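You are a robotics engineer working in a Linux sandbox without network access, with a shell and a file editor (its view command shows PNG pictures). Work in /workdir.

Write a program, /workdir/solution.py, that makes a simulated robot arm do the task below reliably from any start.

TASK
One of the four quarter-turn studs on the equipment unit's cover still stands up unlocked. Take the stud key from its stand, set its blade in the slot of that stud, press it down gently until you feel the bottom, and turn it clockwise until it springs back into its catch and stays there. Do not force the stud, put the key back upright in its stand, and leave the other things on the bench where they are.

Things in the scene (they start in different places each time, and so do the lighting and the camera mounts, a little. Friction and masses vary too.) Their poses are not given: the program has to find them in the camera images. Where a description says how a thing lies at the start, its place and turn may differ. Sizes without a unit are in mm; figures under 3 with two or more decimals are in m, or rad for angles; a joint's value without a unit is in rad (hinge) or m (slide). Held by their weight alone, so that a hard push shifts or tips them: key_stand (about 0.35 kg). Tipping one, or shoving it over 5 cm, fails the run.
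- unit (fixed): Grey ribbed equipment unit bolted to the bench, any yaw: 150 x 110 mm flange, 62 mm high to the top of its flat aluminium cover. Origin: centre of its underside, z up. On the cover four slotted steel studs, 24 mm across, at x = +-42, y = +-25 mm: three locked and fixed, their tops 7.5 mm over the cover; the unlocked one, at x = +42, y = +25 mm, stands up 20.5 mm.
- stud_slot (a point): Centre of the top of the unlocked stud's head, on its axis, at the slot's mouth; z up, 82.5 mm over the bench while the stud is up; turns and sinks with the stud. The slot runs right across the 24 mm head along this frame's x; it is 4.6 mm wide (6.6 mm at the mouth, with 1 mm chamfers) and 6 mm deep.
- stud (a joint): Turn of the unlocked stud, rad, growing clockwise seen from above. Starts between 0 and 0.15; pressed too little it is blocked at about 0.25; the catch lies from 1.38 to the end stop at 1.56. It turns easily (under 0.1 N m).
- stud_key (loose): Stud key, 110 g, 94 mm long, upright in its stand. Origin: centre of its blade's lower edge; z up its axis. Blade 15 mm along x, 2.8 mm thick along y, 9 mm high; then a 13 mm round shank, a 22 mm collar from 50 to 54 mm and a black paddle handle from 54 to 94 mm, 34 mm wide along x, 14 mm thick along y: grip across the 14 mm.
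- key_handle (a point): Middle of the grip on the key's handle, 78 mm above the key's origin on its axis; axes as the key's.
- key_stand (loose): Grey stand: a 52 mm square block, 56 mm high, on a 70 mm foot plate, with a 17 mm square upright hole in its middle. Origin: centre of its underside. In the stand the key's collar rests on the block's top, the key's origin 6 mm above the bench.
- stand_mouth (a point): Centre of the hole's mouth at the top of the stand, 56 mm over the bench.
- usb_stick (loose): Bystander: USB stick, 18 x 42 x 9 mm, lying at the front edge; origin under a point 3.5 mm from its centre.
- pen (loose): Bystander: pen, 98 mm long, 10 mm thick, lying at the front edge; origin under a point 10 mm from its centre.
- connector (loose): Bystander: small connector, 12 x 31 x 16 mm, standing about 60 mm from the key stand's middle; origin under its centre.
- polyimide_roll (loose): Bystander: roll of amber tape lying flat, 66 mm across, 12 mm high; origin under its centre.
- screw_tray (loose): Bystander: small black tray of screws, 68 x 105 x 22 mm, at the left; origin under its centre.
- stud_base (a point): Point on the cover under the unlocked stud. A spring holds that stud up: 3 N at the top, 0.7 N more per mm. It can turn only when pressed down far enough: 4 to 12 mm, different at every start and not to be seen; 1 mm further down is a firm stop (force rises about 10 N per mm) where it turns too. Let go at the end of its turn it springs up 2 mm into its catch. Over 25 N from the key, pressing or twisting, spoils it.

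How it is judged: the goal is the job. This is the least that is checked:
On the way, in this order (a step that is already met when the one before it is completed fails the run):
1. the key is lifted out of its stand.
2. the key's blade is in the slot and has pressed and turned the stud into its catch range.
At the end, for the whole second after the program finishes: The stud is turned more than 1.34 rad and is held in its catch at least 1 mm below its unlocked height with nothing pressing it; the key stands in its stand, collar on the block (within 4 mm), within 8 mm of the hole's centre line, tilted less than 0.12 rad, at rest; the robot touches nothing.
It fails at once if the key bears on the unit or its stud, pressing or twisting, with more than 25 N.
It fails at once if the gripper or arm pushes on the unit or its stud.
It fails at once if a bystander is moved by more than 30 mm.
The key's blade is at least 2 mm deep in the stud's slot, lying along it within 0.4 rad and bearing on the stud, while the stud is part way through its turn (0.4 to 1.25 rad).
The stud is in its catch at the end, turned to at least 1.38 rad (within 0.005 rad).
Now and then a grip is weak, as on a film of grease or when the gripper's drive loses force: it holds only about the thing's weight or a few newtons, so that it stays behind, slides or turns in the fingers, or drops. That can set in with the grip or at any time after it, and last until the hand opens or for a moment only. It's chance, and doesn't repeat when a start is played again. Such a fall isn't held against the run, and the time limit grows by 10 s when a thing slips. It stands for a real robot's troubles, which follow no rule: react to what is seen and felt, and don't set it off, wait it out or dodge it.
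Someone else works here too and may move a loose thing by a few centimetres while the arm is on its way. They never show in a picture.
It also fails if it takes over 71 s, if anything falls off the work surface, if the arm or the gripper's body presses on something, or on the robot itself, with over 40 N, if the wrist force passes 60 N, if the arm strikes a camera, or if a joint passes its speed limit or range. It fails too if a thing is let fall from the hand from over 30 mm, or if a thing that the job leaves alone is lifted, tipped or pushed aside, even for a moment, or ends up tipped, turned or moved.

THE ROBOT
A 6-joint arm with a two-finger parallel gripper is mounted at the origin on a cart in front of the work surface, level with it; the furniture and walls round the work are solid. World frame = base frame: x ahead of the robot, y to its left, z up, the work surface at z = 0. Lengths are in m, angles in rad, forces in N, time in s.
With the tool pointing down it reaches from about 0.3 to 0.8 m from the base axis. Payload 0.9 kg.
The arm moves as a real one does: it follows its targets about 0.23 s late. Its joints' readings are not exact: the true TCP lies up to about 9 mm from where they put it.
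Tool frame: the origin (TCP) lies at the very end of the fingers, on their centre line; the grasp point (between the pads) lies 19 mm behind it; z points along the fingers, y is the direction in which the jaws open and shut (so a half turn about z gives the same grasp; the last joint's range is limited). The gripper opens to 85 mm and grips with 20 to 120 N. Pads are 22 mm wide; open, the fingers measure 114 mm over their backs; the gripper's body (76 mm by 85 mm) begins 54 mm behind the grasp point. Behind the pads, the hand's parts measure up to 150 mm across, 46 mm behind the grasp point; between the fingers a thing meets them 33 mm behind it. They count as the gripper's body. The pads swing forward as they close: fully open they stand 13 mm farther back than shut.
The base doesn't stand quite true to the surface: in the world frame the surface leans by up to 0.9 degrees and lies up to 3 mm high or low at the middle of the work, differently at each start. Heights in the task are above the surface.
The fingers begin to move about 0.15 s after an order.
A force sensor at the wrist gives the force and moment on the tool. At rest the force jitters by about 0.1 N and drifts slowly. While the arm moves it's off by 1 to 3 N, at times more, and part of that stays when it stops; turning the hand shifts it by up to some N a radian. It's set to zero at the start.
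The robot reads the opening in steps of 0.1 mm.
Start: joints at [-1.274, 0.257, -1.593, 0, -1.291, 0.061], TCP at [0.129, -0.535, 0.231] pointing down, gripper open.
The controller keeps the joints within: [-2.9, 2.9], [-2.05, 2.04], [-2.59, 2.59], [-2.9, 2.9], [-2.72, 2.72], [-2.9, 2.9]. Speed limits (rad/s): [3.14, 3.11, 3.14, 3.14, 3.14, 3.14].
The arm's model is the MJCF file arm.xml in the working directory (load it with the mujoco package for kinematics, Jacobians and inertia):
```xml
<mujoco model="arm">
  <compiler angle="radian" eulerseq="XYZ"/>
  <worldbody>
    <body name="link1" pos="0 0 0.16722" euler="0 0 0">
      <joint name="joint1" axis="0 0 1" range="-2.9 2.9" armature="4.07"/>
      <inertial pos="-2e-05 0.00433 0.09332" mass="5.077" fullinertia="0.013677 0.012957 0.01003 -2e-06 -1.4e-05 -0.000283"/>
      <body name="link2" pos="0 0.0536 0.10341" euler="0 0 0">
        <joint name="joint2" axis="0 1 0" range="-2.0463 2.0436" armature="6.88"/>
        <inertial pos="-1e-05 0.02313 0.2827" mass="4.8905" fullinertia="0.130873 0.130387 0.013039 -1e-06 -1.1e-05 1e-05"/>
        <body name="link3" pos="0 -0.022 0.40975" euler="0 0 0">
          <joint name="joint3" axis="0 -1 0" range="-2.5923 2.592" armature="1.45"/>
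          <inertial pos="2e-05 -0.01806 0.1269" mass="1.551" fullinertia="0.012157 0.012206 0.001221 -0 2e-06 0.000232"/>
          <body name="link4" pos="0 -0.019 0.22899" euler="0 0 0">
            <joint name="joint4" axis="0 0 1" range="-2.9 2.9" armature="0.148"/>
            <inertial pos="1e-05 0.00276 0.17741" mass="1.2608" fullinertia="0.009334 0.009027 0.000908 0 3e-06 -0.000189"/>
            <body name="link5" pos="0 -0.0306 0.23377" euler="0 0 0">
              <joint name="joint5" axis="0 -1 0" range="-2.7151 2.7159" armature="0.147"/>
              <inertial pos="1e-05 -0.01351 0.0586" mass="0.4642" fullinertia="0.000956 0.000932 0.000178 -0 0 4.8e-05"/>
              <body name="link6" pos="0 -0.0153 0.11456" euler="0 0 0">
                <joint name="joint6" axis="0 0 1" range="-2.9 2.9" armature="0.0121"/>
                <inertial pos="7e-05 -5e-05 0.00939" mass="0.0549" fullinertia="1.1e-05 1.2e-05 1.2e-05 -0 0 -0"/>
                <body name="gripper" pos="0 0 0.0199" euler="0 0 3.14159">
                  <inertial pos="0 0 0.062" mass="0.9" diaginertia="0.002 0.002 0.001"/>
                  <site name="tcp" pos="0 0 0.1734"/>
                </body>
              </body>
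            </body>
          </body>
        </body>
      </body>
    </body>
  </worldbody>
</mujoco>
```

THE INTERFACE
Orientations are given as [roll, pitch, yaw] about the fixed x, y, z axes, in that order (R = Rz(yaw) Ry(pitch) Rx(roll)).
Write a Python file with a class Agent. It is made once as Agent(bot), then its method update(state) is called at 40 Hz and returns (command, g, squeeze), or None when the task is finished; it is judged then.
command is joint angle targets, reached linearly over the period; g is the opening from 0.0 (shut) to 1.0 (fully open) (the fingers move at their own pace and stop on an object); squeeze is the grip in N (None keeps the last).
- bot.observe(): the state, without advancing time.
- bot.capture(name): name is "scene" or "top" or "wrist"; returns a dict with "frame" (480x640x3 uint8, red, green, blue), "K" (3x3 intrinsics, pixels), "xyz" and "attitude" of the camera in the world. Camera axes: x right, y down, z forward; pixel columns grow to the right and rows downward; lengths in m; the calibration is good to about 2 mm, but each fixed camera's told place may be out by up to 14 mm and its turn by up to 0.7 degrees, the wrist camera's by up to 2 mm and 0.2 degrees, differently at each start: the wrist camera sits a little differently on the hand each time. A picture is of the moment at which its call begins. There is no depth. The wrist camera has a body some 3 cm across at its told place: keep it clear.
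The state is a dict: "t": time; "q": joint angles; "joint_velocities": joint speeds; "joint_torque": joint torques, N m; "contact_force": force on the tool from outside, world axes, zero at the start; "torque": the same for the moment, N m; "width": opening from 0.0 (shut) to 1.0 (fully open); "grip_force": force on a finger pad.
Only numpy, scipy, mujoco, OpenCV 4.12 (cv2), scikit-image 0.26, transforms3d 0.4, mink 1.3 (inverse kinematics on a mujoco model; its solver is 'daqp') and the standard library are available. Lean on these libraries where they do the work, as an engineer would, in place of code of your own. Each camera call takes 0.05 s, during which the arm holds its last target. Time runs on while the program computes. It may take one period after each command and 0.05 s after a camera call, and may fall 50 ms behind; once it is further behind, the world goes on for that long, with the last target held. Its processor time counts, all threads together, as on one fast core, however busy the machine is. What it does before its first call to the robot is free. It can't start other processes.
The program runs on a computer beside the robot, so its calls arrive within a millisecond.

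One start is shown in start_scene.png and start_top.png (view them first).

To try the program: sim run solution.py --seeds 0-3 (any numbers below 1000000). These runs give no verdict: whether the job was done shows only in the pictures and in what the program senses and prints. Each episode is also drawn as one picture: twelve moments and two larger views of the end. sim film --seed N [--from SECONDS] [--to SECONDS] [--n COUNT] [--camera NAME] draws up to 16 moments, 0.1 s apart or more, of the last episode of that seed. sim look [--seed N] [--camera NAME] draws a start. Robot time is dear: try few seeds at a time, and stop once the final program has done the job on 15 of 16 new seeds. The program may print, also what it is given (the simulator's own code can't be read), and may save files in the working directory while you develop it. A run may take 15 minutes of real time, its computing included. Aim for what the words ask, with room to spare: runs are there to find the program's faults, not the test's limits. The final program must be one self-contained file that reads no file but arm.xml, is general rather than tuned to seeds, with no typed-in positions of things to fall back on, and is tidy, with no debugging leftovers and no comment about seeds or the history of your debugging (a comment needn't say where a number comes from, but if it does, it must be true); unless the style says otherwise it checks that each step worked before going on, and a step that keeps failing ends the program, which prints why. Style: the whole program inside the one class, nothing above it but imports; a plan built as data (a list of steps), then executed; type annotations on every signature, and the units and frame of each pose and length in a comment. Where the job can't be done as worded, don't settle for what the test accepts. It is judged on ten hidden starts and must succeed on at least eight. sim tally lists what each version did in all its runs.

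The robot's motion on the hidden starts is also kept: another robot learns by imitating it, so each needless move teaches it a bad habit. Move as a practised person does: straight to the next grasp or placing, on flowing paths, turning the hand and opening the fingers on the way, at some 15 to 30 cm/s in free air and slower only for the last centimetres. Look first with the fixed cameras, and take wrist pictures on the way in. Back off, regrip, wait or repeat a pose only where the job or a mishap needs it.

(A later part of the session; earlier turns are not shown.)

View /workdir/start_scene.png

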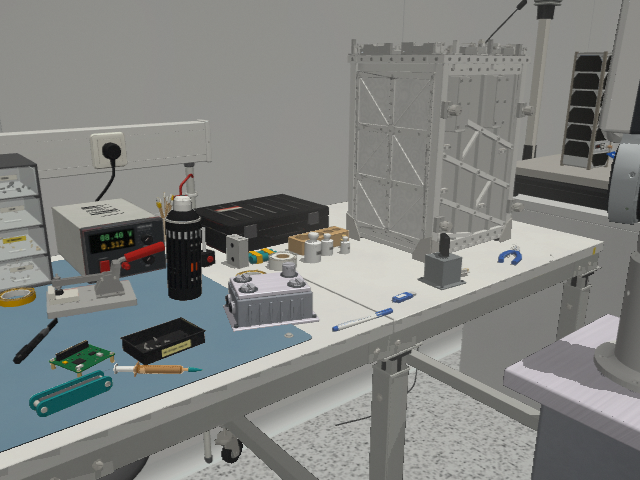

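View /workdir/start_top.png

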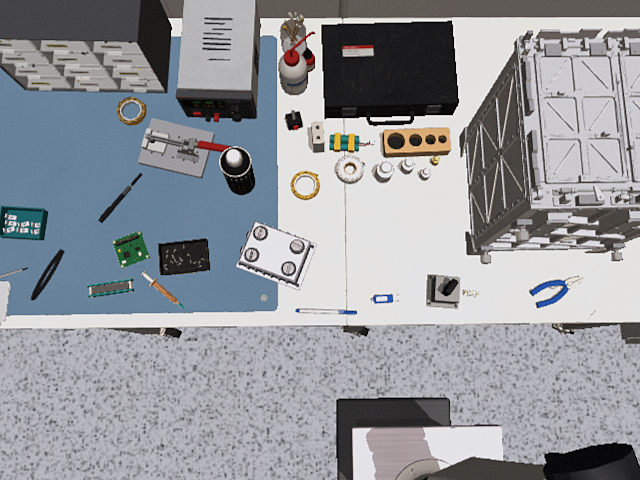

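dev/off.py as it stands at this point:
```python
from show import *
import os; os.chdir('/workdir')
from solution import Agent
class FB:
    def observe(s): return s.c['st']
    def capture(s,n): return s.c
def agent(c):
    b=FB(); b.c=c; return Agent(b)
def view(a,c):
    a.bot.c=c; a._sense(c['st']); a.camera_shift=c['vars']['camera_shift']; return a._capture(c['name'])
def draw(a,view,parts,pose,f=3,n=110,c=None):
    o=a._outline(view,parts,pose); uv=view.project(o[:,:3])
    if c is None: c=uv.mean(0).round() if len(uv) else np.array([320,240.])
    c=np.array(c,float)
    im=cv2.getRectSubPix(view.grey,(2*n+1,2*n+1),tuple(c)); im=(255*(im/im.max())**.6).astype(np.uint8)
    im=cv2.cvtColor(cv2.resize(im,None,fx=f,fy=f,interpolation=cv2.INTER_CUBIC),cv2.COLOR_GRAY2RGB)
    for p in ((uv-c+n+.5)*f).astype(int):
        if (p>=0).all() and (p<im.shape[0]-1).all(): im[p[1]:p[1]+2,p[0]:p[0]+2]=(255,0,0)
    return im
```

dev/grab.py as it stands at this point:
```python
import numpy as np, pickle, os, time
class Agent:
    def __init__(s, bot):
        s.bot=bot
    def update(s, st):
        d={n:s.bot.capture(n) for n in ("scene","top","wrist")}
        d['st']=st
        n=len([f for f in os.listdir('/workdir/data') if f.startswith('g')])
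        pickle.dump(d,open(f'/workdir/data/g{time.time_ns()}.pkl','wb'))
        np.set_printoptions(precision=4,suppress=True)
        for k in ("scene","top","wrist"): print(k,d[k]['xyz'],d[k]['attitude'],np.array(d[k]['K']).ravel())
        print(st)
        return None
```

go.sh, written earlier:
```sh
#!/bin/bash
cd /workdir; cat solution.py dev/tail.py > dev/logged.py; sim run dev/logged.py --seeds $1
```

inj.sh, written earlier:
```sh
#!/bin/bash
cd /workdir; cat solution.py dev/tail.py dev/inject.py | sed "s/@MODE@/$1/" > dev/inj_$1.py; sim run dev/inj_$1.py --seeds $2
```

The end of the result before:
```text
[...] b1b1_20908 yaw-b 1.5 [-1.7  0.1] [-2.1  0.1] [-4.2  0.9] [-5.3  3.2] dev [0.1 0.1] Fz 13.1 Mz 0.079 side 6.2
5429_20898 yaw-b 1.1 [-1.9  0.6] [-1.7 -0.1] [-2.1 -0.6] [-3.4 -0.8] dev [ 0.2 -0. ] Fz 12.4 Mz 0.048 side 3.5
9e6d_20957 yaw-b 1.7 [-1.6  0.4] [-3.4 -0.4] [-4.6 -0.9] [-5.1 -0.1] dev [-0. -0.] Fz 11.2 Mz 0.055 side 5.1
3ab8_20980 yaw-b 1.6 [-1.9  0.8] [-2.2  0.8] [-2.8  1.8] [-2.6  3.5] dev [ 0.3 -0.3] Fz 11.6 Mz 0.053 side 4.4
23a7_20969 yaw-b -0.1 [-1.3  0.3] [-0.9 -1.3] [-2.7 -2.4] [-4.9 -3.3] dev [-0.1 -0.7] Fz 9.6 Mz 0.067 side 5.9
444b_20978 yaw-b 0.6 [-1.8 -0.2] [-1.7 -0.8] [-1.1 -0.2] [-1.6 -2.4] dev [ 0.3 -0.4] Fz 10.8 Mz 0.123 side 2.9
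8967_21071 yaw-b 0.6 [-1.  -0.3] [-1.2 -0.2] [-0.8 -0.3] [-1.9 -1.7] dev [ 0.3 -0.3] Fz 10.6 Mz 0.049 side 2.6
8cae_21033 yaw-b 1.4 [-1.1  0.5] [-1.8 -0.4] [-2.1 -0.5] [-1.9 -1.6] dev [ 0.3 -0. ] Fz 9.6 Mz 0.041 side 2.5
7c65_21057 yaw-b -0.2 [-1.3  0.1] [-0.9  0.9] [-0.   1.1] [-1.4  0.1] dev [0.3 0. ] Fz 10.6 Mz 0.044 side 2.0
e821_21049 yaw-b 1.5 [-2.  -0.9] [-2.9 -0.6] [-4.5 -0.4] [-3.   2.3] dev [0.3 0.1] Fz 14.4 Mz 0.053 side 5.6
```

```bash
cd /workdir/dev; python - <<'E'
from off import *
np.set_printoptions(precision=1)
for tag in ('3ab8','8967'):
    log,sh=load(tag); print([(round(l['t'],2),round(l['grip_force'])) for l in log if 5.3<l['t']<11.4 and l['g']==0][::3])
for f in sorted(glob.glob('data/r*')):
    log,sh=pickle.load(open(f,'rb')); v=sh[-1]['vars']; print(f[6:10],v['unit'][:2]*1e3,v['stand'][:2]*1e3,end=' | ')
log,sh=load('e821'); a=agent(sh[0]); ims=[]
for i,c in enumerate(sh):
    if c['step'] in('reach key','grip key','withdraw'):
        v=view(a,c); p,q=a._fit_stand(v,a.handle_room,sh[min(i+1,len(sh)-1)]['vars']['stand']); print('\n',c['step'],p*1e3,q,end=''); ims.append(draw(a,v,a.handle_room+a.stand_parts,p,2,118))
save('a',np.hstack(ims))
E
```

View /workdir/pics/a.png

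```bash
cd /workdir; cp $(ls -t pics/film_*_35.png | head -1) pics/b.png
```

View /workdir/pics/b.png

```text
[(5.33, 78), (5.45, 78), (5.53, 78), (5.6, 24), (5.67, 21), (5.75, 20), (5.83, 20), (5.9, 20), (6.03, 20), (6.1, 20), (6.17, 20), (6.25, 20), (6.33, 20), (6.4, 20), (6.47, 20), (6.55, 20), (6.62, 20), (6.7, 20), (6.78, 20), (6.85, 20), (6.92, 20), (7.0, 20), (7.08, 20), (7.15, 20), (7.22, 20), (7.3, 20), (7.38, 20), (7.45, 20), (7.53, 20), (7.6, 20), (7.67, 20), (7.75, 20), (8.22, 0), (8.3, 0), (8.38, 0), (8.45, 0), (8.53, 27), (8.65, 78), (8.72, 78), (8.8, 78), (8.88, 78), (8.95, 78), (9.07, 78), (9.15, 78), (9.22, 78), (9.3, 78), (9.38, 78), (9.45, 78), (9.53, 78), (9.6, 78), (9.68, 78), (9.75, 78), (9.82, 78), (9.9, 78), (9.97, 78), (10.05, 78), (10.12, 78), (10.2, 78), (10.32, 78), (10.4, 78), (10.47, 78), (10.55, 78), (10.62, 78), (10.7, 78), (10.78, 78), (10.85, 78), (10.93, 78), (11.0, 78), (11.07, 78), (11.2, 78), (11.28, 78), (11.35, 78)]
[(5.38, 78), (5.45, 78), (5.53, 58), (5.6, 29), (5.67, 28), (5.75, 28), (5.83, 28), (5.9, 28), (6.03, 28), (6.1, 28), (6.17, 28), (6.25, 28), (6.33, 28), (6.4, 28), (6.47, 28), (6.55, 28), (6.62, 28), (6.7, 28), (6.78, 28), (6.85, 28), (6.92, 28), (7.0, 28), (7.08, 28), (7.15, 28), (7.22, 28), (7.3, 28), (7.38, 28), (7.45, 28), (7.53, 28), (8.0, 0), (8.07, 0), (8.15, 0), (8.22, 0), (8.3, 27), (8.43, 78), (8.5, 78), (8.57, 78), (8.65, 78), (8.72, 78), (8.85, 78), (8.93, 78), (9.0, 78), (9.07, 78), (9.15, 78), (9.22, 78), (9.3, 78), (9.38, 78), (9.5, 78), (9.57, 78), (9.65, 78), (9.72, 78), (9.8, 78), (9.88, 78), (9.95, 78), (10.03, 78), (10.1, 78), (10.18, 78), (10.25, 78), (10.38, 78), (10.45, 78), (10.53, 78), (10.6, 78), (10.72, 78), (10.8, 24), (10.88, 9), (10.95, 7), (11.03, 7), (11.1, 7), (11.18, 8), (11.3, 117), (11.38, 117)]
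107a [541.9 276.9] [451.4 149.1] | 176b [557.1 282.2] [524.7 -18.5] | 176b [557.2 282.4] [525.  -18.6] | 23a7 [547.7 324.8] [581.8  76.6] | 3339 [557.3 315.9] [606.1  11.6] | 3817 [530.  335.3] [542.2  83.3] | 3a01 [540. 276.] [570.1  27.7] | 3ab8 [578.9  75.1] [505.  260.8] | 3c42 [518.5 287.6] [495.9  39.6] | 444b [521.4 304. ] [570.4  48.7] | 5429 [538.2 296.8] [528.3 113.6] | 5437 [532. 319.] [529.9 145.5] | 57e6 [549.1 312.6] [618.9  12.3] | 588c [525.9 280. ] [528.4  -6.1] | 588c [526.  279.8] [528.4  -6.1] | 5d39 [558.3 329.1] [518.3  -9. ] | 71ce [535.5 289.6] [457.4  25.2] | 7c65 [543.8 330.9] [461.4 103.9] | 7d16 [555.3 287.2] [589.5 123.4] | 8290 [548.6 319. ] [427.6  61.8] | 87b2 [538.7 298.1] [519.5  88.7] | 8967 [489.   38.3] [525.6 206.5] | 8cae [535.9 321.8] [464.5 162.1] | 8f19 [544.7 331.1] [490.8  21. ] | 97e9 [535.8 311.5] [527.7 103.5] | 9913 [521.  300.3] [419.6 123. ] | 9c2b [519.1 326. ] [455.8  30.2] | 9e6d [456.6  75. ] [597.5 199.2] | b1b1 [542.6 333. ] [581.3 119.7] | bce3 [510.5 328.5] [551.3  82.6] | bef5 [506.  300.9] [438.2 126.6] | c9e0 [520.4 317.6] [511.1  -1.3] | d746 [508.  333.2] [446.3  -6. ] | dc9c [507.2 331.3] [593.1  74.2] | e6ed [511.4 291.5] [576.3  67.2] | e821 [516.8 326.7] [582.6 109.3] | faac [559.5 308.7] [591.4 -16. ] | 
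 reach key [584.5 108.5  72.7  -4.3  12.7 516.3] 0.49097653731867247
 reach key [582.6 108.9  64.5 -11.6  -4.8 514.6] 0.6604514889770897
 grip key [582.9 111.3  69.6 -12.1   0.5 514.3] 0.5091560078132065
 withdraw [582.6 109.4  65.2 -17.2  -1.  515.1] 0.5904313246053653
```

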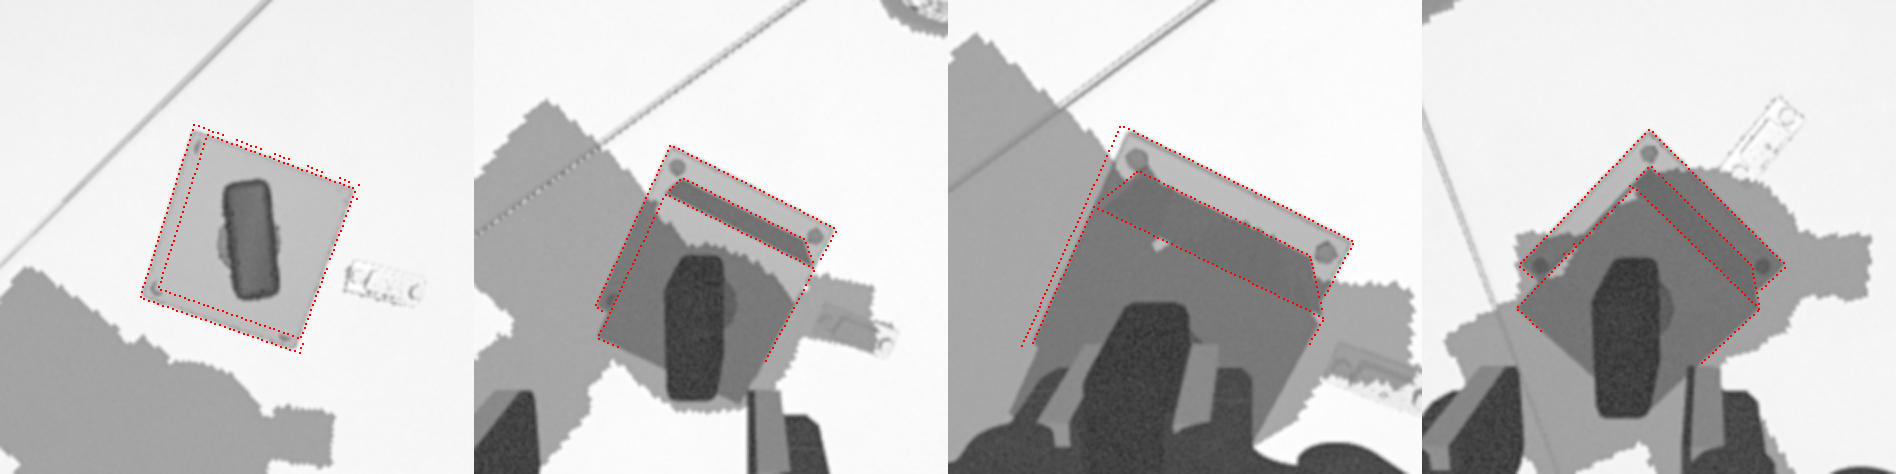

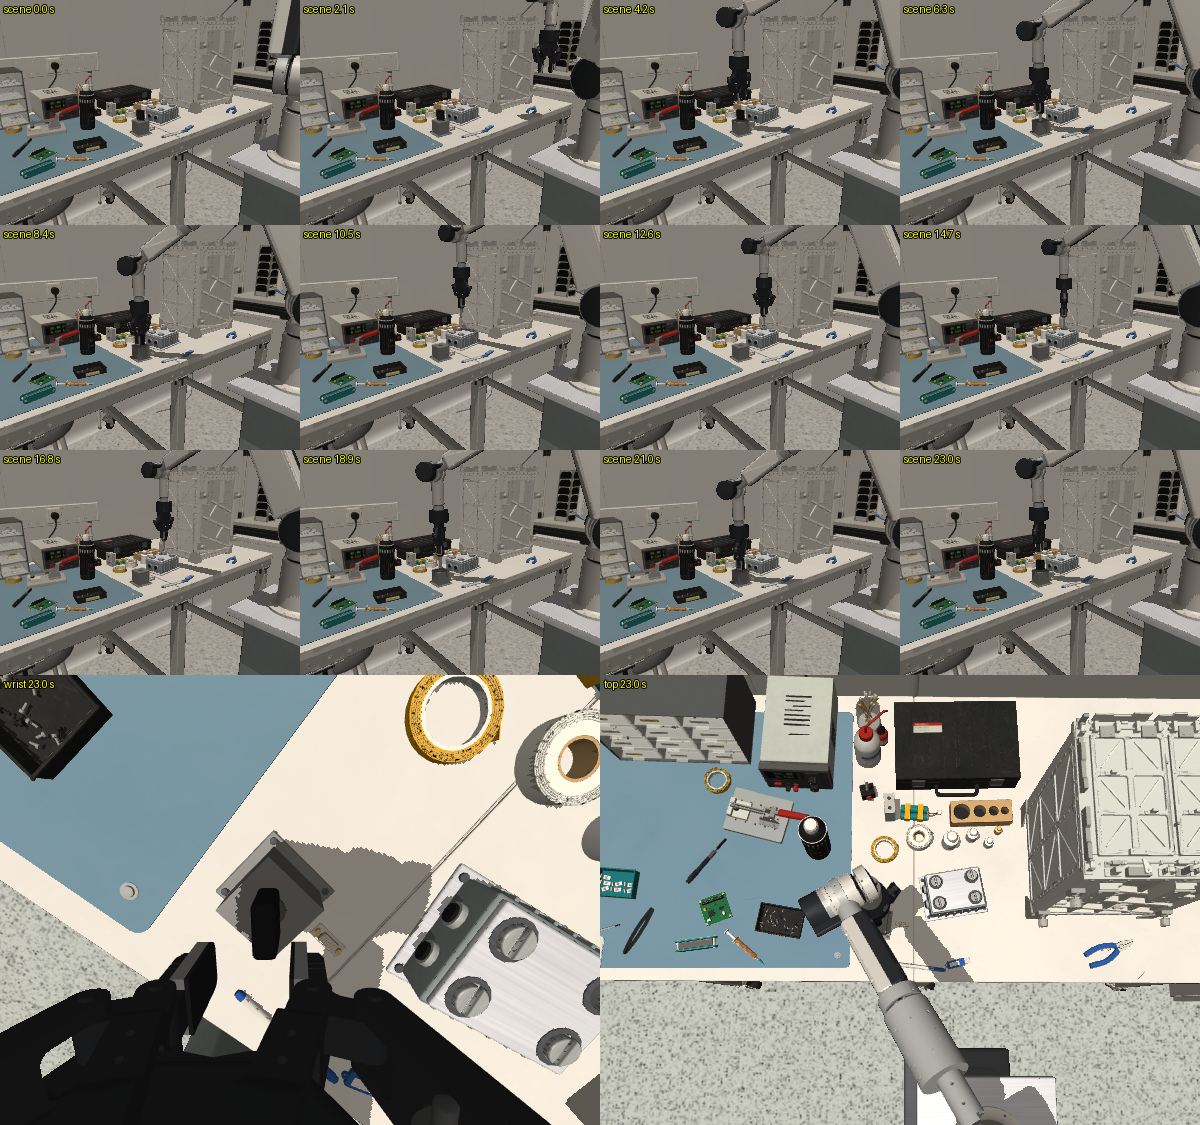

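```bash
cd /workdir; sim run dev/grab.py --seeds 100-147 > /dev/null; cd dev; cat > t11.py <<'E'
from off import *
np.set_printoptions(precision=0)
def drain(g):
    try:
        while True: next(g)
    except StopIteration as e: return e.value
ims=[];rows=[]
for f in sorted(glob.glob('data/g*'))[8:]:
    g=pickle.load(open(f,'rb')); a=agent(g); V={}
    for n in('top','scene','wrist'): a.bot.c=dict(g[n],st=g['st']); V[n]=a._capture(n)
    a._calibrate_wrist(V['wrist']); k=drain(a._spot_key(V['top'])); u=drain(a._spot_unit(V['top'],V['scene']))
    q=a._support(V['top'],a.handle_room+a.stand_parts,a.stand,2),a._support(V['top'],a.handle,a.key,2),a._support(V['top'],a.washers+a.cover,a.unit,2)
    rows.append(np.r_[a.unit[:2]*1e3,a._place(a.unit,a.STUD)[:2]*1e3,a.stand[:2]*1e3,a.key[5]*100,np.array(q)*100,a.stud_evidence*100,a.camera_shift*1e4,k,u])
    im=g['top']['frame'].copy()
    for p,c in((a._place(a.unit,a.STUD),(255,0,0)),(a.key+[0,0,.09,0,0,0],(0,255,0))): cv2.circle(im,tuple(V['top'].project(p[None,:3])[0].astype(int)),9,c,1)
    sc=g['scene']['frame'].copy(); cv2.circle(sc,tuple(V['scene'].project(a._place(a.unit,a.STUD)[None])[0].astype(int)),3,(255,0,0),-1)
    ims.append(np.vstack([im[190:330,220:490],sc[220:330,210:480]]))
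rows=np.array(rows); print(rows[np.argsort(rows[:,1])])
save('a',np.vstack([np.hstack(ims[i:i+7]) for i in range(0,42,7)]+[np.hstack(ims[42:]+[ims[0]*0])]))
E
python t11.py
cat > t12.py <<'E'
from off import *
np.set_printoptions(precision=1)
E=[]
for f in sorted(glob.glob('data/r*')):
    log,sh=pickle.load(open(f,'rb')); a=agent(sh[0])
    if 'held_seen' not in sh[-1]['vars']: continue
    fin=sh[-1]['vars']['stand']; zs=[]
    for c in sh:
        if c['step'] in('reach key','grip key','carry back','withdraw'):
            v=view(a,c)
            if c['step']=='carry back': v.hidden[236:,235:300]=1
            zs.append(a._fit(v,(a.hole if c['step']=='carry back' else a.handle_room)+a.stand_parts,a._level(fin),[.002,.002,.003,.01,.01,.1],(3,2,2))[0][2])
    z=np.median(zs[1:])
    ig=[i for i,c in enumerate(sh) if c['step']=='grip key'][0]; c2=sh[ig-1]; v=view(a,c2); pri=c2['vars']['stand']
    A=a._fit_stand(v,a.handle_room,pri)
    def along(p,zz): return p+np.r_[(zz-p[2])*(v.pos-p[:3])/(v.pos-p[:3])[2],0,0,0]
    sp=[.003,.003,.002,.01,.01,.1]
    B=a._best([a._fit(v,a.handle_room+a.stand_parts,a._level(along(sh[ig]['vars']['stand'],zz)),sp,(3,2,2)) for zz in (.057,.061,.065)])
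    v=view(a,sh[ig]); s2=sh[ig]['vars']['stand']
    C=a._fit(v,a.handle_room+a.stand_parts,a._level(s2),[.002,.002,.002,.01,.01,.1],(3,2,2)); D=a._fit_stand(v,a.handle_room,s2)
    e=(np.array([s2[2],B[0][2],C[0][2],D[0][2],(s2[2]+C[0][2])/2])-z)*1e3; E.append(e); print(f[6:10],round(z*1e3,1),e)
E=np.array(E); print(np.sqrt((E**2).mean(0)),abs(E).max(0))
E
python t12.py
```

View /workdir/pics/a.png

```text
[[537. -15. 494. -37. 472. 194. -73.  61.  73.  73.  39.   3.   6.  13.   1.   1.]
 [572.   2. 590. -43. 532. 191. -56.  62.  69.  71.  49. -11. -11.  -7.   1.   1.]
 [468.  54. 509.  80. 552. 221. -39.  65.  73.  75.  92.  -4.  30.  -8.   1.   1.]
 [452.  70. 434. 115. 584. 242.  -2.  75.  80.  77.  49.  -4.  23.  -8.   1.   1.]
 [547. 257. 572. 299. 508.  33.  92.  76.  83.  77.  64.  -1.  18.   2.   1.   1.]
 [530. 263. 572. 239. 413. 135.  19.  62.  81.  79.  55.  -8.  30.  -4.   1.   1.]
 [555. 269. 602. 284. 561.  68.  41.  68.  80.  75.  38.  -4.  15. -11.   1.   1.]
 [496. 271. 502. 319. 408. -42.  20.  67.  73.  80.  44.   3.  15.   7.   1.   1.]
 [542. 271. 529. 318. 469. -27. -30.  71.  54.  76.  63.   9.  10.  -4.   1.   1.]
 [527. 273. 542. 227. 577.  80.  43.  79.  86.  77.  52.  -6.   5.   4.   1.   1.]
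 [498. 275. 477. 231. 418. -38. -21.  67.  64.  78.  37.  -6.   7.  18.   1.   1.]
 [493. 275. 452. 303. 580. -13. -26.  79.  85.  78.  70. -10.  11.  15.   1.   1.]
 [557. 279. 509. 284. 508. -12. -30.  71.  70.  76.  60.   4.   7.   3.   1.   1.]
 [520. 283. 567. 269. 596. -11.   2.  68.  77.  76.  59.   7.  15. -19.   1.   1.]
 [543. 283. 575. 320. 607.   8.  -4.  74.  86.  81.  62.  -1.  17.  12.   1.   1.]
 [513. 291. 527. 337. 436. -45.   7.  71.  83.  82.  50.   8.   6.  -8.   1.   1.]
 [529. 291. 575. 274. 436. -26.   9.  71.  82.  78.  56.   0.   0.   0.   1.   1.]
 [525. 295. 527. 343. 605. 164.  13.  61.  64.  77.  97. -19.   1.   1.   1.   1.]
 [519. 296. 507. 344. 413. -94.  11.  71.  84.  72.  57.   5.  12.   6.   1.   1.]
 [525. 297. 530. 248. 478.   3. 211.  68.  73.  81.  49.   8.  16. -16.   1.   1.]
 [505. 298. 510. 250. 528.  48. -25.  70.  84.  72.  18. -10.  12.  15.   1.   1.]
 [528. 299. 576. 302. 468. 141.  -4.  67.  76.  80.  51.  11.  10.   7.   1.   1.]
 [516. 299. 484. 336. 460.  77. -50.  62.  54.  81.  68. -13.  -2.   6.   1.   1.]
 [540. 303. 582. 327. 611. 110.  60.  78.  87.  77.   2.  -4.  20. -11.   1.   1.]
 [500. 304. 547. 317. 582.  99.   8.  70.  71.  80.  48. -13.  24. -11.   1.   1.]
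 [546. 304. 594. 302. 430. 141.  65.  62.  83.  79.  74.   0.   0.   0.   1.   1.]
 [511. 305. 537. 264. 451.  61.  40.  69.  75.  80.  40.  -3.   7.  -9.   1.   1.]
 [501. 307. 540. 337. 425. -34. -10.  66.  79.  76.  51.  -4.  19.  -6.   1.   1.]
 [564. 307. 582. 262. 474.  96.  64.  61.  73.  78.  53.  -9.   9.  14.   1.   1.]
 [505. 307. 554. 305. 452.  92.  65.  68.  87.  77.  54. -17.  23.  -4.   1.   1.]
 [514. 310. 562. 308. 533.  19. 208.  65.  79.  78.  57. -19.  13.  -2.   1.   1.]
 [510. 310. 487. 353. 587.  66. -21.  68.  76.  73.  21.   5.  16.  -6.   1.   1.]
 [508. 311. 530. 354. 563.  69. -24.  78.  76.  80.  45. -20.  18.  -1.   1.   1.]
 [511. 312. 466. 329. 445. 136.  -1.  61.  73.  79.  44.  -6.   2.   2.   1.   1.]
 [568. 315. 607. 286. 483. 144. -60.  52.  70.  73.  49.  -8.  -4.   5.   1.   1.]
 [540. 317. 491. 324. 419. -45. -60.  72.  85.  78.  98.   4.   4.   3.   1.   1.]
 [520. 318. 504. 272. 478.  58. -44.  61.  70.  80.  58.   0.   0.   0.   1.   1.]
 [540. 318. 587. 303. 569. 127. -51.  72.  78.  79.  61.   3.   5.  -2.   1.   1.]
 [490. 320. 531. 346. 474. 110.  26.  66.  82.  78.  36.   9.  12. -14.   1.   1.]
 [517. 322. 539. 366. 538.  39. -60.  71.  69.  82.  55.   7.  14. -10.   1.   1.]
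 [562. 322. 538. 365. 633.  -3.  64.  72.  77.  79.  44.  11.  13.   3.   1.   1.]
 [515. 322. 508. 371. 616. 142.  73.  73.  80.  73.  53. -15.  12. -10.   1.   1.]
 [535. 324. 535. 275. 459.  93.  -3.  75.  64.  77.  39.   5.  21.  -2.   1.   1.]
 [513. 326. 522. 374. 621. 132. -47.  72.  64.  75.  61.   2.  15.   8.   1.   1.]
 [539. 326. 502. 295. 484. 100.  26.  71.  74.  79.  51.   7.   7.  -6.   1.   1.]
 [512. 327. 480. 364. 540.  40. -81.  71.  79.  79.  73.  -9.   5.   0.   1.   1.]
 [520. 332. 526. 284. 489. 109.  -5.  62.  78.  73.  30.   2.  10. -11.   1.   1.]
 [541. 336. 494. 323. 533. -22. 199.  62.  80.  79.  85.  10.  18.  -7.   1.   1.]]
107a 60.1 [-0.4 -0.8  0.2  0.6 -0.1]
176b 58.8 [-0.8 -0.3  0.2  0.3 -0.3]
23a7 62.6 [ 0.3 -0.  -0.8 -0.9 -0.2]
3339 60.3 [ 2.8  2.5 -0.3 -0.5  1.2]
3817 59.9 [ 0.4 -0.6 -0.1 -0.1  0.2]
3a01 64.8 [ 0.3 -0.4  0.   0.1  0.2]
3ab8 61.8 [ 3.1  2.   0.1 -0.2  1.6]
444b 62.1 [ 0.2 -0.1  0.1 -0.   0.1]
5429 59.8 [-0.2 -0.5  0.6  0.7  0.2]
588c 63.5 [ 0.  -0.3 -0.2 -0.2 -0.1]
588c 63.5 [ 0.  -0.3 -0.2 -0.2 -0.1]
5d39 63.4 [ 0.1 -0.2 -0.1 -0.2 -0. ]
7c65 62.8 [0.1 0.6 0.  0.1 0.1]
8290 55.2 [-0.4 -0.   0.1  0.  -0.2]
87b2 63.7 [ 1.  -0.4 -0.1 -0.1  0.4]
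8967 61.9 [-0.4 -0.6  0.6  0.6  0.1]
8cae 60.4 [-0.   0.1 -0.2 -0.2 -0.1]
9e6d 58.6 [ 0.4 -0.  -0.3 -0.3  0. ]
b1b1 62.3 [-0.1 -0.3  0.3  0.4  0.1]
bce3 60.4 [-0.2 -0.2 -0.3 -0.4 -0.3]
c9e0 59.4 [-0.4  1.  -1.  -1.1 -0.7]
dc9c 60.5 [ 0.1  0.2 -0.  -0.1  0. ]
e6ed 62.1 [ 1.4  0.3 -0.5 -0.6  0.4]
e821 64.9 [ 0.2 -0.3 -1.6  4.5 -0.7]
faac 62.7 [ 0.5 -0.4  0.2  0.1  0.4]
[1.  0.8 0.5 1.  0.5] [3.1 2.5 1.6 4.5 1.6]
```

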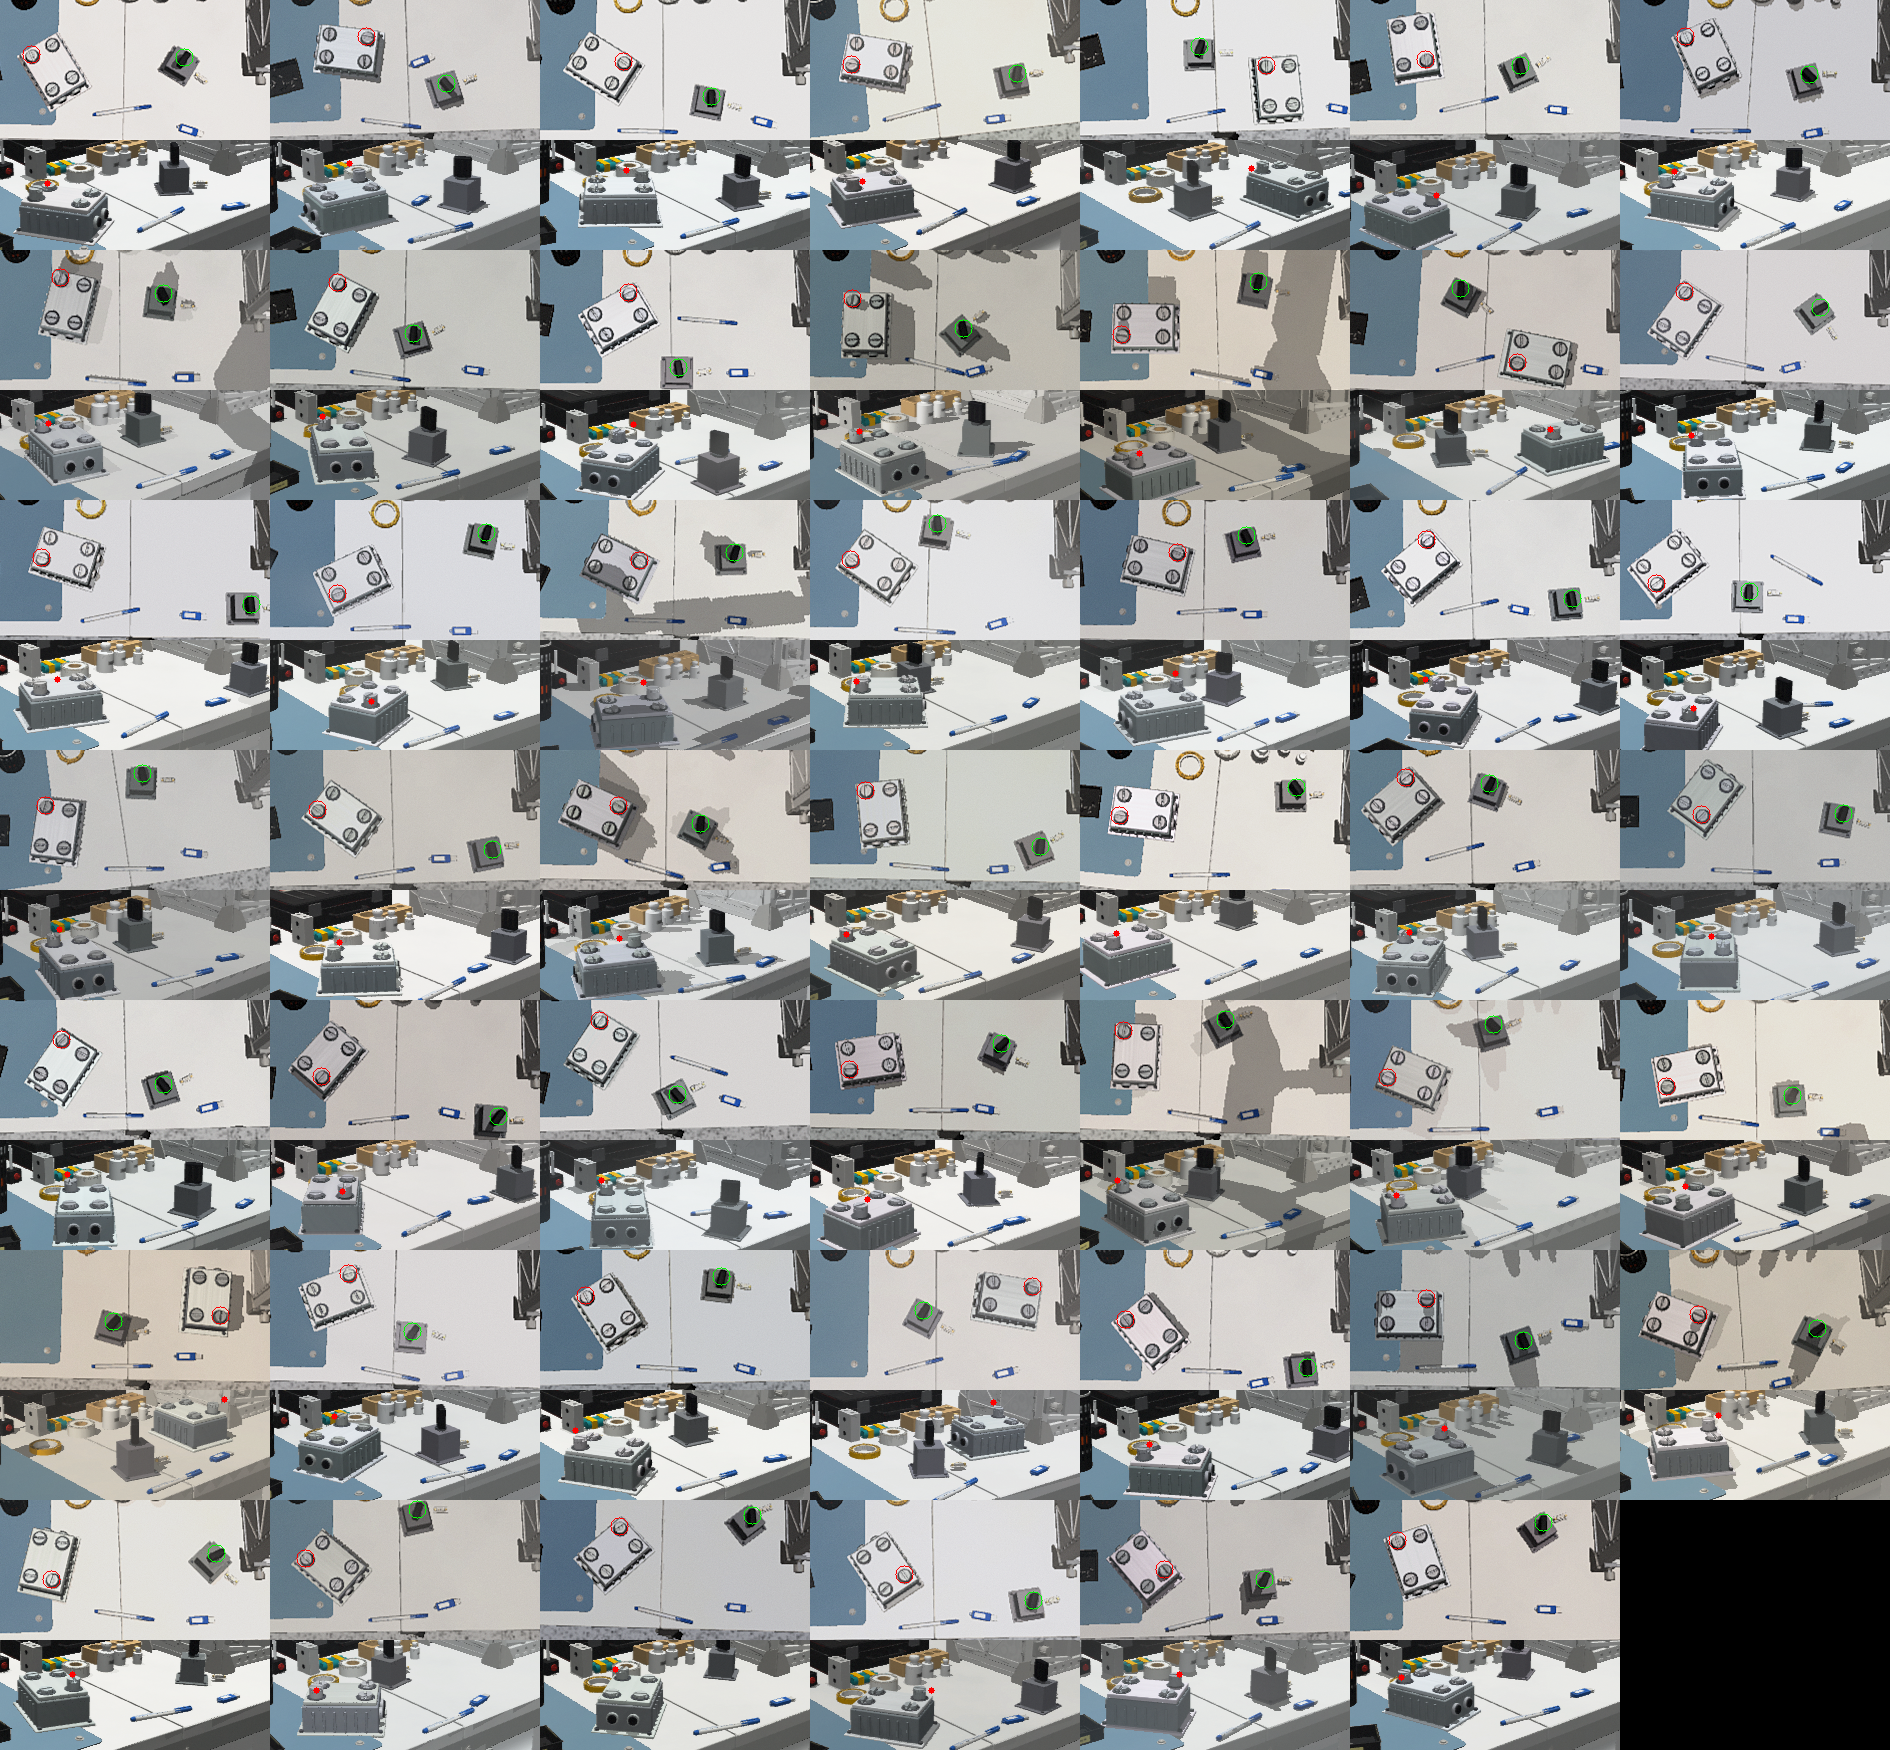

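```bash
cd /workdir && wc -l solution.py && sed -n 1,330p solution.py
```

```bash
cd /workdir && sed -n 330,640p solution.py
```

```bash
cd /workdir && sed -n 640,1000p solution.py
```

```bash
cd /workdir && ls dev data | head -150; cat dev/t11.py; cat dev/off.py; cat dev/grab.py; cat dev/go.sh; cat dev/tail.py; cat dev/ed.py; cat dev/inj.sh
```

```text
949 solution.py
from collections import Counter
from collections.abc import Callable, Generator, Iterator, Sequence
from dataclasses import dataclass
from typing import Any

import cv2
import mink
import mujoco
import numpy as np
from scipy import fft
from scipy.spatial.transform import Rotation


class Agent:
    """Takes the stud key from its stand, locks the raised quarter-turn stud with it and puts it back.

    Units: m, rad, s, N, N m; px in pictures. A pose is [x, y, z, roll, pitch, yaw] in the world frame unless its
    comment names another frame. Frames:
      hand   the TCP frame turned half a turn about x: z is up when the fingers point down, the jaws move along y
      tip    the frame that the arm steers: the hand frame when it is empty, else at the key's blade
      key    centre of the blade's lower edge, z up the key's axis, x along the blade
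      stand  centre of the hole's mouth, z up
      unit   centre of the cover's top, z up, the raised stud at +x, +y
    Whatever takes time is a generator that yields once per control period.
    """

    # A convex piece of a model: its corners (m, the model's frame) and the contrast across its outline
    # (1: brighter outside, -1: darker outside, 0: either, None: the piece only hides what lies behind it).
    Part = tuple[np.ndarray, int | None]
    Sight = Callable[[], Generator[None, None, bool]]  # measures a thing with the wrist camera; False if not seen
    Target = Callable[[float], np.ndarray]  # the pose of the tip at a height (m) over that thing

    PERIOD = 0.025  # s between commands
    LEAD = 0.13  # s of the servo's lag that is cancelled by commanding ahead
    LAG = 0.10  # s by which the arm then still trails its reference
    STICTION = np.array([2.0, 3.4, 3.1, 0.0, 2.2, 0.0]) * 1e-3  # rad of servo error that starts each joint moving
    SWING_END = np.array([0.37, 0.0, 0.23, 0.0, 0.0, -1.0])  # hand pose: the swing in stays short of the bench's gear
    WORK_CENTRE = np.array([0.52, 0.15])  # m, world xy: middle of the searched part of the bench
    WORK_REACH = (0.18, 0.35)  # m, world xy: its half sizes
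    SQUEEZE = 80.0  # N
    JAW_SPAN = 0.085  # m between the open pads
    MOUTH_HEIGHT = 0.056  # m, the stand's mouth over the bench
    COVER_HEIGHT = 0.062  # m, the unit's cover over the bench
    STUD = np.array([0.042, 0.025, 0.0205])  # m, unit frame: mouth of the raised stud's slot
    START_ANGLE = 0.075  # rad, middle of the range in which the stud's turn starts
    SPRING_RATE = 700.0  # N/m of the stud's spring
    KEY_SUNK = 0.050  # m from the stand's mouth down to the blade of the stowed key
    KEY_GRIP = 0.058  # m, key frame z: where the fingertips go
    KEY_COLLAR = 0.054  # m, key frame z: the collar's top, which stops a key that slides up in the fingers
    TRIES = 4  # failures of one step that end the program

    class Mishap(Exception):
        """A step's check failed; the plan goes on from the step named `resume`."""

        def __init__(self, reason: str, resume: str) -> None:
            super().__init__(reason)
            self.resume = resume

    @dataclass
    class Step:
        """One entry of the plan."""

        name: str
        action: Callable[[], Iterator[None]]

    @dataclass
    class Leg:
        """A straight move of the tip with smooth ramps. Legs add up, so that overlapping ones round a corner."""

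        start: float  # s
        duration: float  # s that the move would take at its full speed
        ramp: float  # s of speeding up, and of slowing down
        shift: np.ndarray  # change of the tip's pose (m, rad, world)

    @dataclass
    class View:
        """A picture with its camera, placed in the world frame or in the hand frame."""

        grey: np.ndarray
        hidden: np.ndarray  # 1 at the pixels that must not be used
        K: np.ndarray  # px, intrinsics
        pos: np.ndarray  # m, the camera's place in the view's frame
        rot: np.ndarray  # the camera's axes in the view's frame

        def project(self, points: np.ndarray) -> np.ndarray:
            """Pixels at which points (m, the view's frame) are seen."""
            local = (points - self.pos) @ self.rot
            return local[:, :2] / local[:, 2:] * self.K[0, 0] + self.K[:2, 2]

    def __init__(self, bot: Any) -> None:
        self.bot = bot
        self.plan = [
            self.Step("survey", self._survey),
            self.Step("reach key", self._reach_key),
            self.Step("grip key", self._grip_key),
            self.Step("lift key", self._lift_key),
            self.Step("seat blade", self._seat_blade),
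            self.Step("press", self._press),
            self.Step("turn", self._turn),
            self.Step("let stud catch", self._let_catch),
            self.Step("carry back", self._carry_back),
            self.Step("stow key", self._stow_key),
            self.Step("withdraw", self._withdraw),
        ]
        self.step = self.plan[0]
        self.run = self._execute()

        model = mujoco.MjModel.from_xml_path("arm.xml")
        self.planned, self.measured = mink.Configuration(model), mink.Configuration(model)
        self.tcp_task = mink.FrameTask("tcp", "site", position_cost=1.0, orientation_cost=0.3)
        self.half_turn = self._frame([0, 0, 0, np.pi, 0, 0])  # between the TCP frame and the hand frame
        self._build_models()
        self._warm_up()

        # What is known of the scene. All of it is filled in from pictures and touch.
        self.stand, self.key, self.unit = np.zeros((3, 6))  # poses, world
        self.held = np.zeros(6)  # pose of the key, hand frame
        self.held_seen = np.zeros(6)  # the same pose as its handle alone shows it: slips are measured against this
        self.camera_shift = np.zeros(3)  # m, hand frame: the wrist camera's true place less its told place
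        self.stud_evidence = 0.0  # how strongly the pictures favour this stud over the opposite one
        self.slot_yaw = self.stow_yaw = 0.0  # rad, world: the key's yaw going into the slot, and into the stand
        self.touch = 0.0  # m, world z of the tip when the blade met the stud
        self.unloaded = 0.0  # N, world z: the force reading with the key hanging free
        self.holding = self.locked = self.unit_sighted = False
        self.snags = 0  # times that the key has caught on the stand's mouth

        self.opening = 1.0
        self.tool = np.zeros(6)  # pose of the tip, hand frame
        self.legs: list[Agent.Leg] = []
        self.ahead = 0.0  # s, extra lead of the command that is held during a camera call
        self.heading = np.zeros(6)  # -1 to 1: the way each joint is being pushed against its friction
        self.taken_up = np.zeros(6)  # the part of that push which the servo has taken over
        self.wrenches: list[np.ndarray] = []  # N, N m, world axes: all readings so far
        self._sense(bot.observe())
        self.planned.update(self.state["q"])
        self.base = self.hand.copy()  # pose of the tip to which the legs are added
        self.hand_at_shot = self._frame(self.hand)  # the hand frame at the last wrist picture
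        self.last_time, self.last_target = self.t, self.planned.q

    def update(self, state: dict[str, Any]) -> tuple[np.ndarray, float, float] | None:
        """Advances the plan by one period."""
        self._sense(state)
        self.ahead = 0.0
        try:
            next(self.run)
        except StopIteration:
            return None
        return self._command(self.bot.observe()["t"] + self.PERIOD + self.ahead), self.opening, (120.0 if self.holding and self._grip_weak() else self.SQUEEZE)

    def _execute(self) -> Iterator[None]:
        """Runs the plan, watching the grip all along and taking it up again where a mishap says."""
        names = [step.name for step in self.plan]
        failures: Counter[str] = Counter()
        index = 0
        while index < len(self.plan):
            self.step = self.plan[index]
            try:
                for _ in self.step.action():
                    yield
                    if self.holding and self._gap() < 0.007:
                        self.holding = False
                        self._brake()
                        raise self.Mishap("the key has left the fingers", "reach key")
                index += 1
            except self.Mishap as mishap:
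                print(f"{self.t:.1f} s, {self.step.name}: {mishap}")
                failures[self.step.name] += 1
                if failures[self.step.name] == self.TRIES:
                    print(f"Giving up: the step '{self.step.name}' keeps failing.")
                    yield from self._until_left(0.0)
                    return
                index = names.index(mishap.resume)
        print("The stud is locked and the key is back in its stand.")

    # ------------------------------------------------------------------------------------------------- the steps

    def _survey(self) -> Iterator[None]:
        """Finds the key and the unit with the fixed cameras while the arm swings in."""
        top, scene, wrist = self._capture("top"), self._capture("scene"), self._capture("wrist")
        self._go(self.SWING_END, 0.28, 0.7)
        yield
        self._calibrate_wrist(wrist)
        if not (yield from self._spot_key(top)):
            raise self.Mishap("the key's stand is not seen", "survey")
        self._steer(np.array([0, 0, 0, 0, 0, 0.75 * (self.key[5] - self._goal()[5])]))
        if not (yield from self._spot_unit(top, scene)):
            raise self.Mishap("the unit is not seen", "survey")

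    def _reach_key(self) -> Iterator[None]:
        """Brings the half-open hand down over the key, steering by two wrist pictures."""
        self.opening = 0.5
        self._retool(np.zeros(6))
        self._go(self._grasp_pose(0.11), 0.25, 0.7)
        self._go(self._grasp_pose(0.055), 0.11, 0.5)
        yield from self._home_in(self._sight_key, self._grasp_pose, 0.055, 0.95)
        yield from self._confirm(self._sight_key, self._grasp_pose, 0.055, 0.42, "the key")

    def _grip_key(self) -> Iterator[None]:
        """Closes on the handle, and corrects the key's height by the close view of the stand."""
        self._go(self._grasp_pose(0.0), 0.1, 0.4)
        yield from self._until_left(0.27)
        view = yield from self._close_on_key()
        stand, quality = self._fit_stand(view, self.handle_room, self.stand)
        if quality > 0.45:
            lift = (stand[2] - self.stand[2]) / 2  # m, world z
            self.stand[2] += lift
            self.held[2] += lift
        self._retool(self.held)

    def _lift_key(self) -> Iterator[None]:
        """Draws the key straight up, checking the grip while the stand could still take the key back."""
        self._go(self._at_height(self.stand[2] + 0.055), 0.16, 0.35)
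        while self._tip()[2] < self.stand[2] - self.KEY_SUNK + 0.010 and not self._grip_weak():
            yield
        if self._grip_weak() or self._sight_held((yield from self._glance())) > 0.003:
            self._brake()
            yield from self._until_left(0.0)
            self._sight_held((yield from self._glance()))
            self._retool(self.held)
            self._steer(np.r_[self.key[:2], self._goal()[2], 0, 0, self.key[5]] - self._goal())
            raise self.Mishap("the grip is weak", "stow key")

    def _seat_blade(self) -> Iterator[None]:
        """Carries the key to the stud and lowers the blade until it meets the floor of the slot."""
        if not self.unit_sighted:
            # The stand has shown how high the bench lies by the arm's own reckoning.
            self.unit[2] = self.stand[2] - self.MOUTH_HEIGHT + self.COVER_HEIGHT + 0.003
        # Of the two ways round, this one leaves the last joint room for the turn.
        bearing = np.arctan2(self.unit[1], self.unit[0])  # rad, world
        self.slot_yaw = self._wrap(self.unit[5] - self.START_ANGLE, bearing - 1.0, np.pi)
        self._retool(self._on_axis())
        self._go(self._slot_pose(0.035), 0.22, 0.55)
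        yield from self._home_in(self._sight_stud, self._slot_pose, 0.035, 0.65)
        self._go(self._slot_pose(0.014), 0.07, 0.4)
        self._go(self._slot_pose(0.004), 0.025, 0.3)
        yield from self._confirm(self._sight_stud, self._slot_pose, 0.004, 0.4, "the stud")
        if abs(self.held[0]) > 0.0045 or abs(self.held[4]) > 0.08 or self._slack() > 0.018:
            self._go(self._slot_pose(0.03), 0.12, 0.4)
            raise self.Mishap("the key has shifted too far in the fingers", "carry back")
        mouth = self._slot_pose(0.0)[2]  # m, world z
        self._go(self._slot_pose(-0.011 - self._slack()), 0.013, 0.3)
        while self._tip()[2] > mouth + 0.004:
            yield
        self.unloaded = self._wrench(8)[2]
        while self._push() < 2.0 and self._left() > 0:
            yield
        self.touch = self._tip()[2]
        if self._push() < 2.0 or self.touch > mouth - 0.0025:
            self._halt(self.LAG)
            self._go(self._slot_pose(0.03), 0.08, 0.3)
            raise self.Mishap("the blade missed the slot", "seat blade")

    def _press(self) -> Iterator[None]:
        """Presses the stud down until the force climbs faster than its spring explains."""
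        self._halt(0.0)
        # The arm gives outward under load, so the path leans a little towards the base.
        inward = -self.unit[:2] / np.linalg.norm(self.unit[:2])
        self._go(self._goal() + (0.016 + self._slack()) * np.r_[0.05 * inward, -1, 0, 0, 0], 0.006, 0.02)
        surplus = []  # N beyond what the spring has gained since the touch
        while self._left() > 0:
            depth, push = self.touch - self._tip()[2], self._push()  # m, N
            surplus.append(push - self.SPRING_RATE * depth)
            if push > 16 or (push > 7.5 and len(surplus) > 12 and surplus[-1] - np.median(surplus[-24:-4]) > 2.0):
                self._halt(self.LAG + 0.05)
                if depth > 0.003:
                    return
                break
            yield
        self._go(self._slot_pose(0.03), 0.08, 0.3)
        raise self.Mishap("the stud did not sink to a stop", "seat blade")

    def _turn(self) -> Iterator[None]:
        """Turns clockwise, slowly where the stud could be blocked and near its end stop.

        The blade has about 0.12 rad of play in the slot, so the key goes that much farther than the stud.
        """
        zero = self.slot_yaw + self.START_ANGLE  # rad, world: the slot's yaw at no turn
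        for angle, spin in ((0.40, 0.5), (1.48, 1.1), (1.63, 0.25)):  # rad, rad/s
            if zero - angle < self._goal()[5]:
                self._go(np.r_[self._goal()[:5], zero - angle], 0.1, 0.25, spin)
        lowest, easing = self._tip()[2], True  # m, world z
        while self._left() > -self.LAG:
            # The shoulder alone eases the stud just off its firm stop, which leaves only the spring's load on it.
            lowest = min(lowest, self._tip()[2])
            easing = easing and self._tip()[2] < lowest + 0.0002 and self.heading[1] > -1.8
            if easing:
                self.heading[1] -= 0.4 if self.heading[1] > 0 else 0.04
            # The moment reading drifts as the hand turns, so only a quick rise counts.
            rise = self._wrench(2)[5] - np.median([wrench[5] for wrench in self.wrenches[-12:-3]])  # N m
            near_end = zero - self._tip()[5] > 1.52
            if rise > (0.03 if near_end else 0.08):
                self._halt(self.LAG + 0.06)
                if near_end:
                    return
                yield from self._wait(0.2)
                raise self.Mishap("the stud resists turning", "press")
            yield

    def _let_catch(self) -> Iterator[None]:
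        """Lifts off. A caught stud follows the blade for 3 mm; a free one would follow it for 5 mm or more."""
        bottom = self._tip()[2]  # m, world z
        self._go(self._goal() + [0, 0, 0.016, 0, 0, 0.06], 0.014, 0.15)
        slip = self._sight_held((yield from self._glance()))
        while self._tip()[2] < bottom + 0.0047 and self._left() > 0:
            yield
        residue = self._wrench(2)[2]  # N, world z
        self._retool(self._on_axis())
        if slip > 0.0025 or self._grip_weak():
            yield from self._regrip_in_slot()
        self._halt(0.0)
        mouth = self._slot_pose(0.0)[2]  # m, world z
        self._go(self._at_height(mouth + 0.035), 0.12, 0.35)
        while self._tip()[2] < mouth:
            yield
        self.locked = residue - self._wrench(5)[2] < 2.0
        if not self.locked:
            raise self.Mishap("the stud came up again", "seat blade")

    def _regrip_in_slot(self) -> Iterator[None]:
        """Takes a fresh grip while the key stands on the stud, caged by the barely opened fingers."""
        print(f"{self.t:.1f} s, {self.step.name}: the grip is weak, so the key is gripped anew")
        self._halt(self.LAG + 0.05)
        self.holding, self.opening = False, 0.27
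        self.key = np.r_[self._goal()[:2], self._tip()[2] - 0.001, 0, 0, self._goal()[5]]
        yield from self._wait(0.2)
        self._retool(np.zeros(6))
        self._go(self._grasp_pose(0.0), 0.05, 0.2)
        yield from self._until_left(0.1)
        yield from self._close_on_key()
        self._retool(self._on_axis())
```

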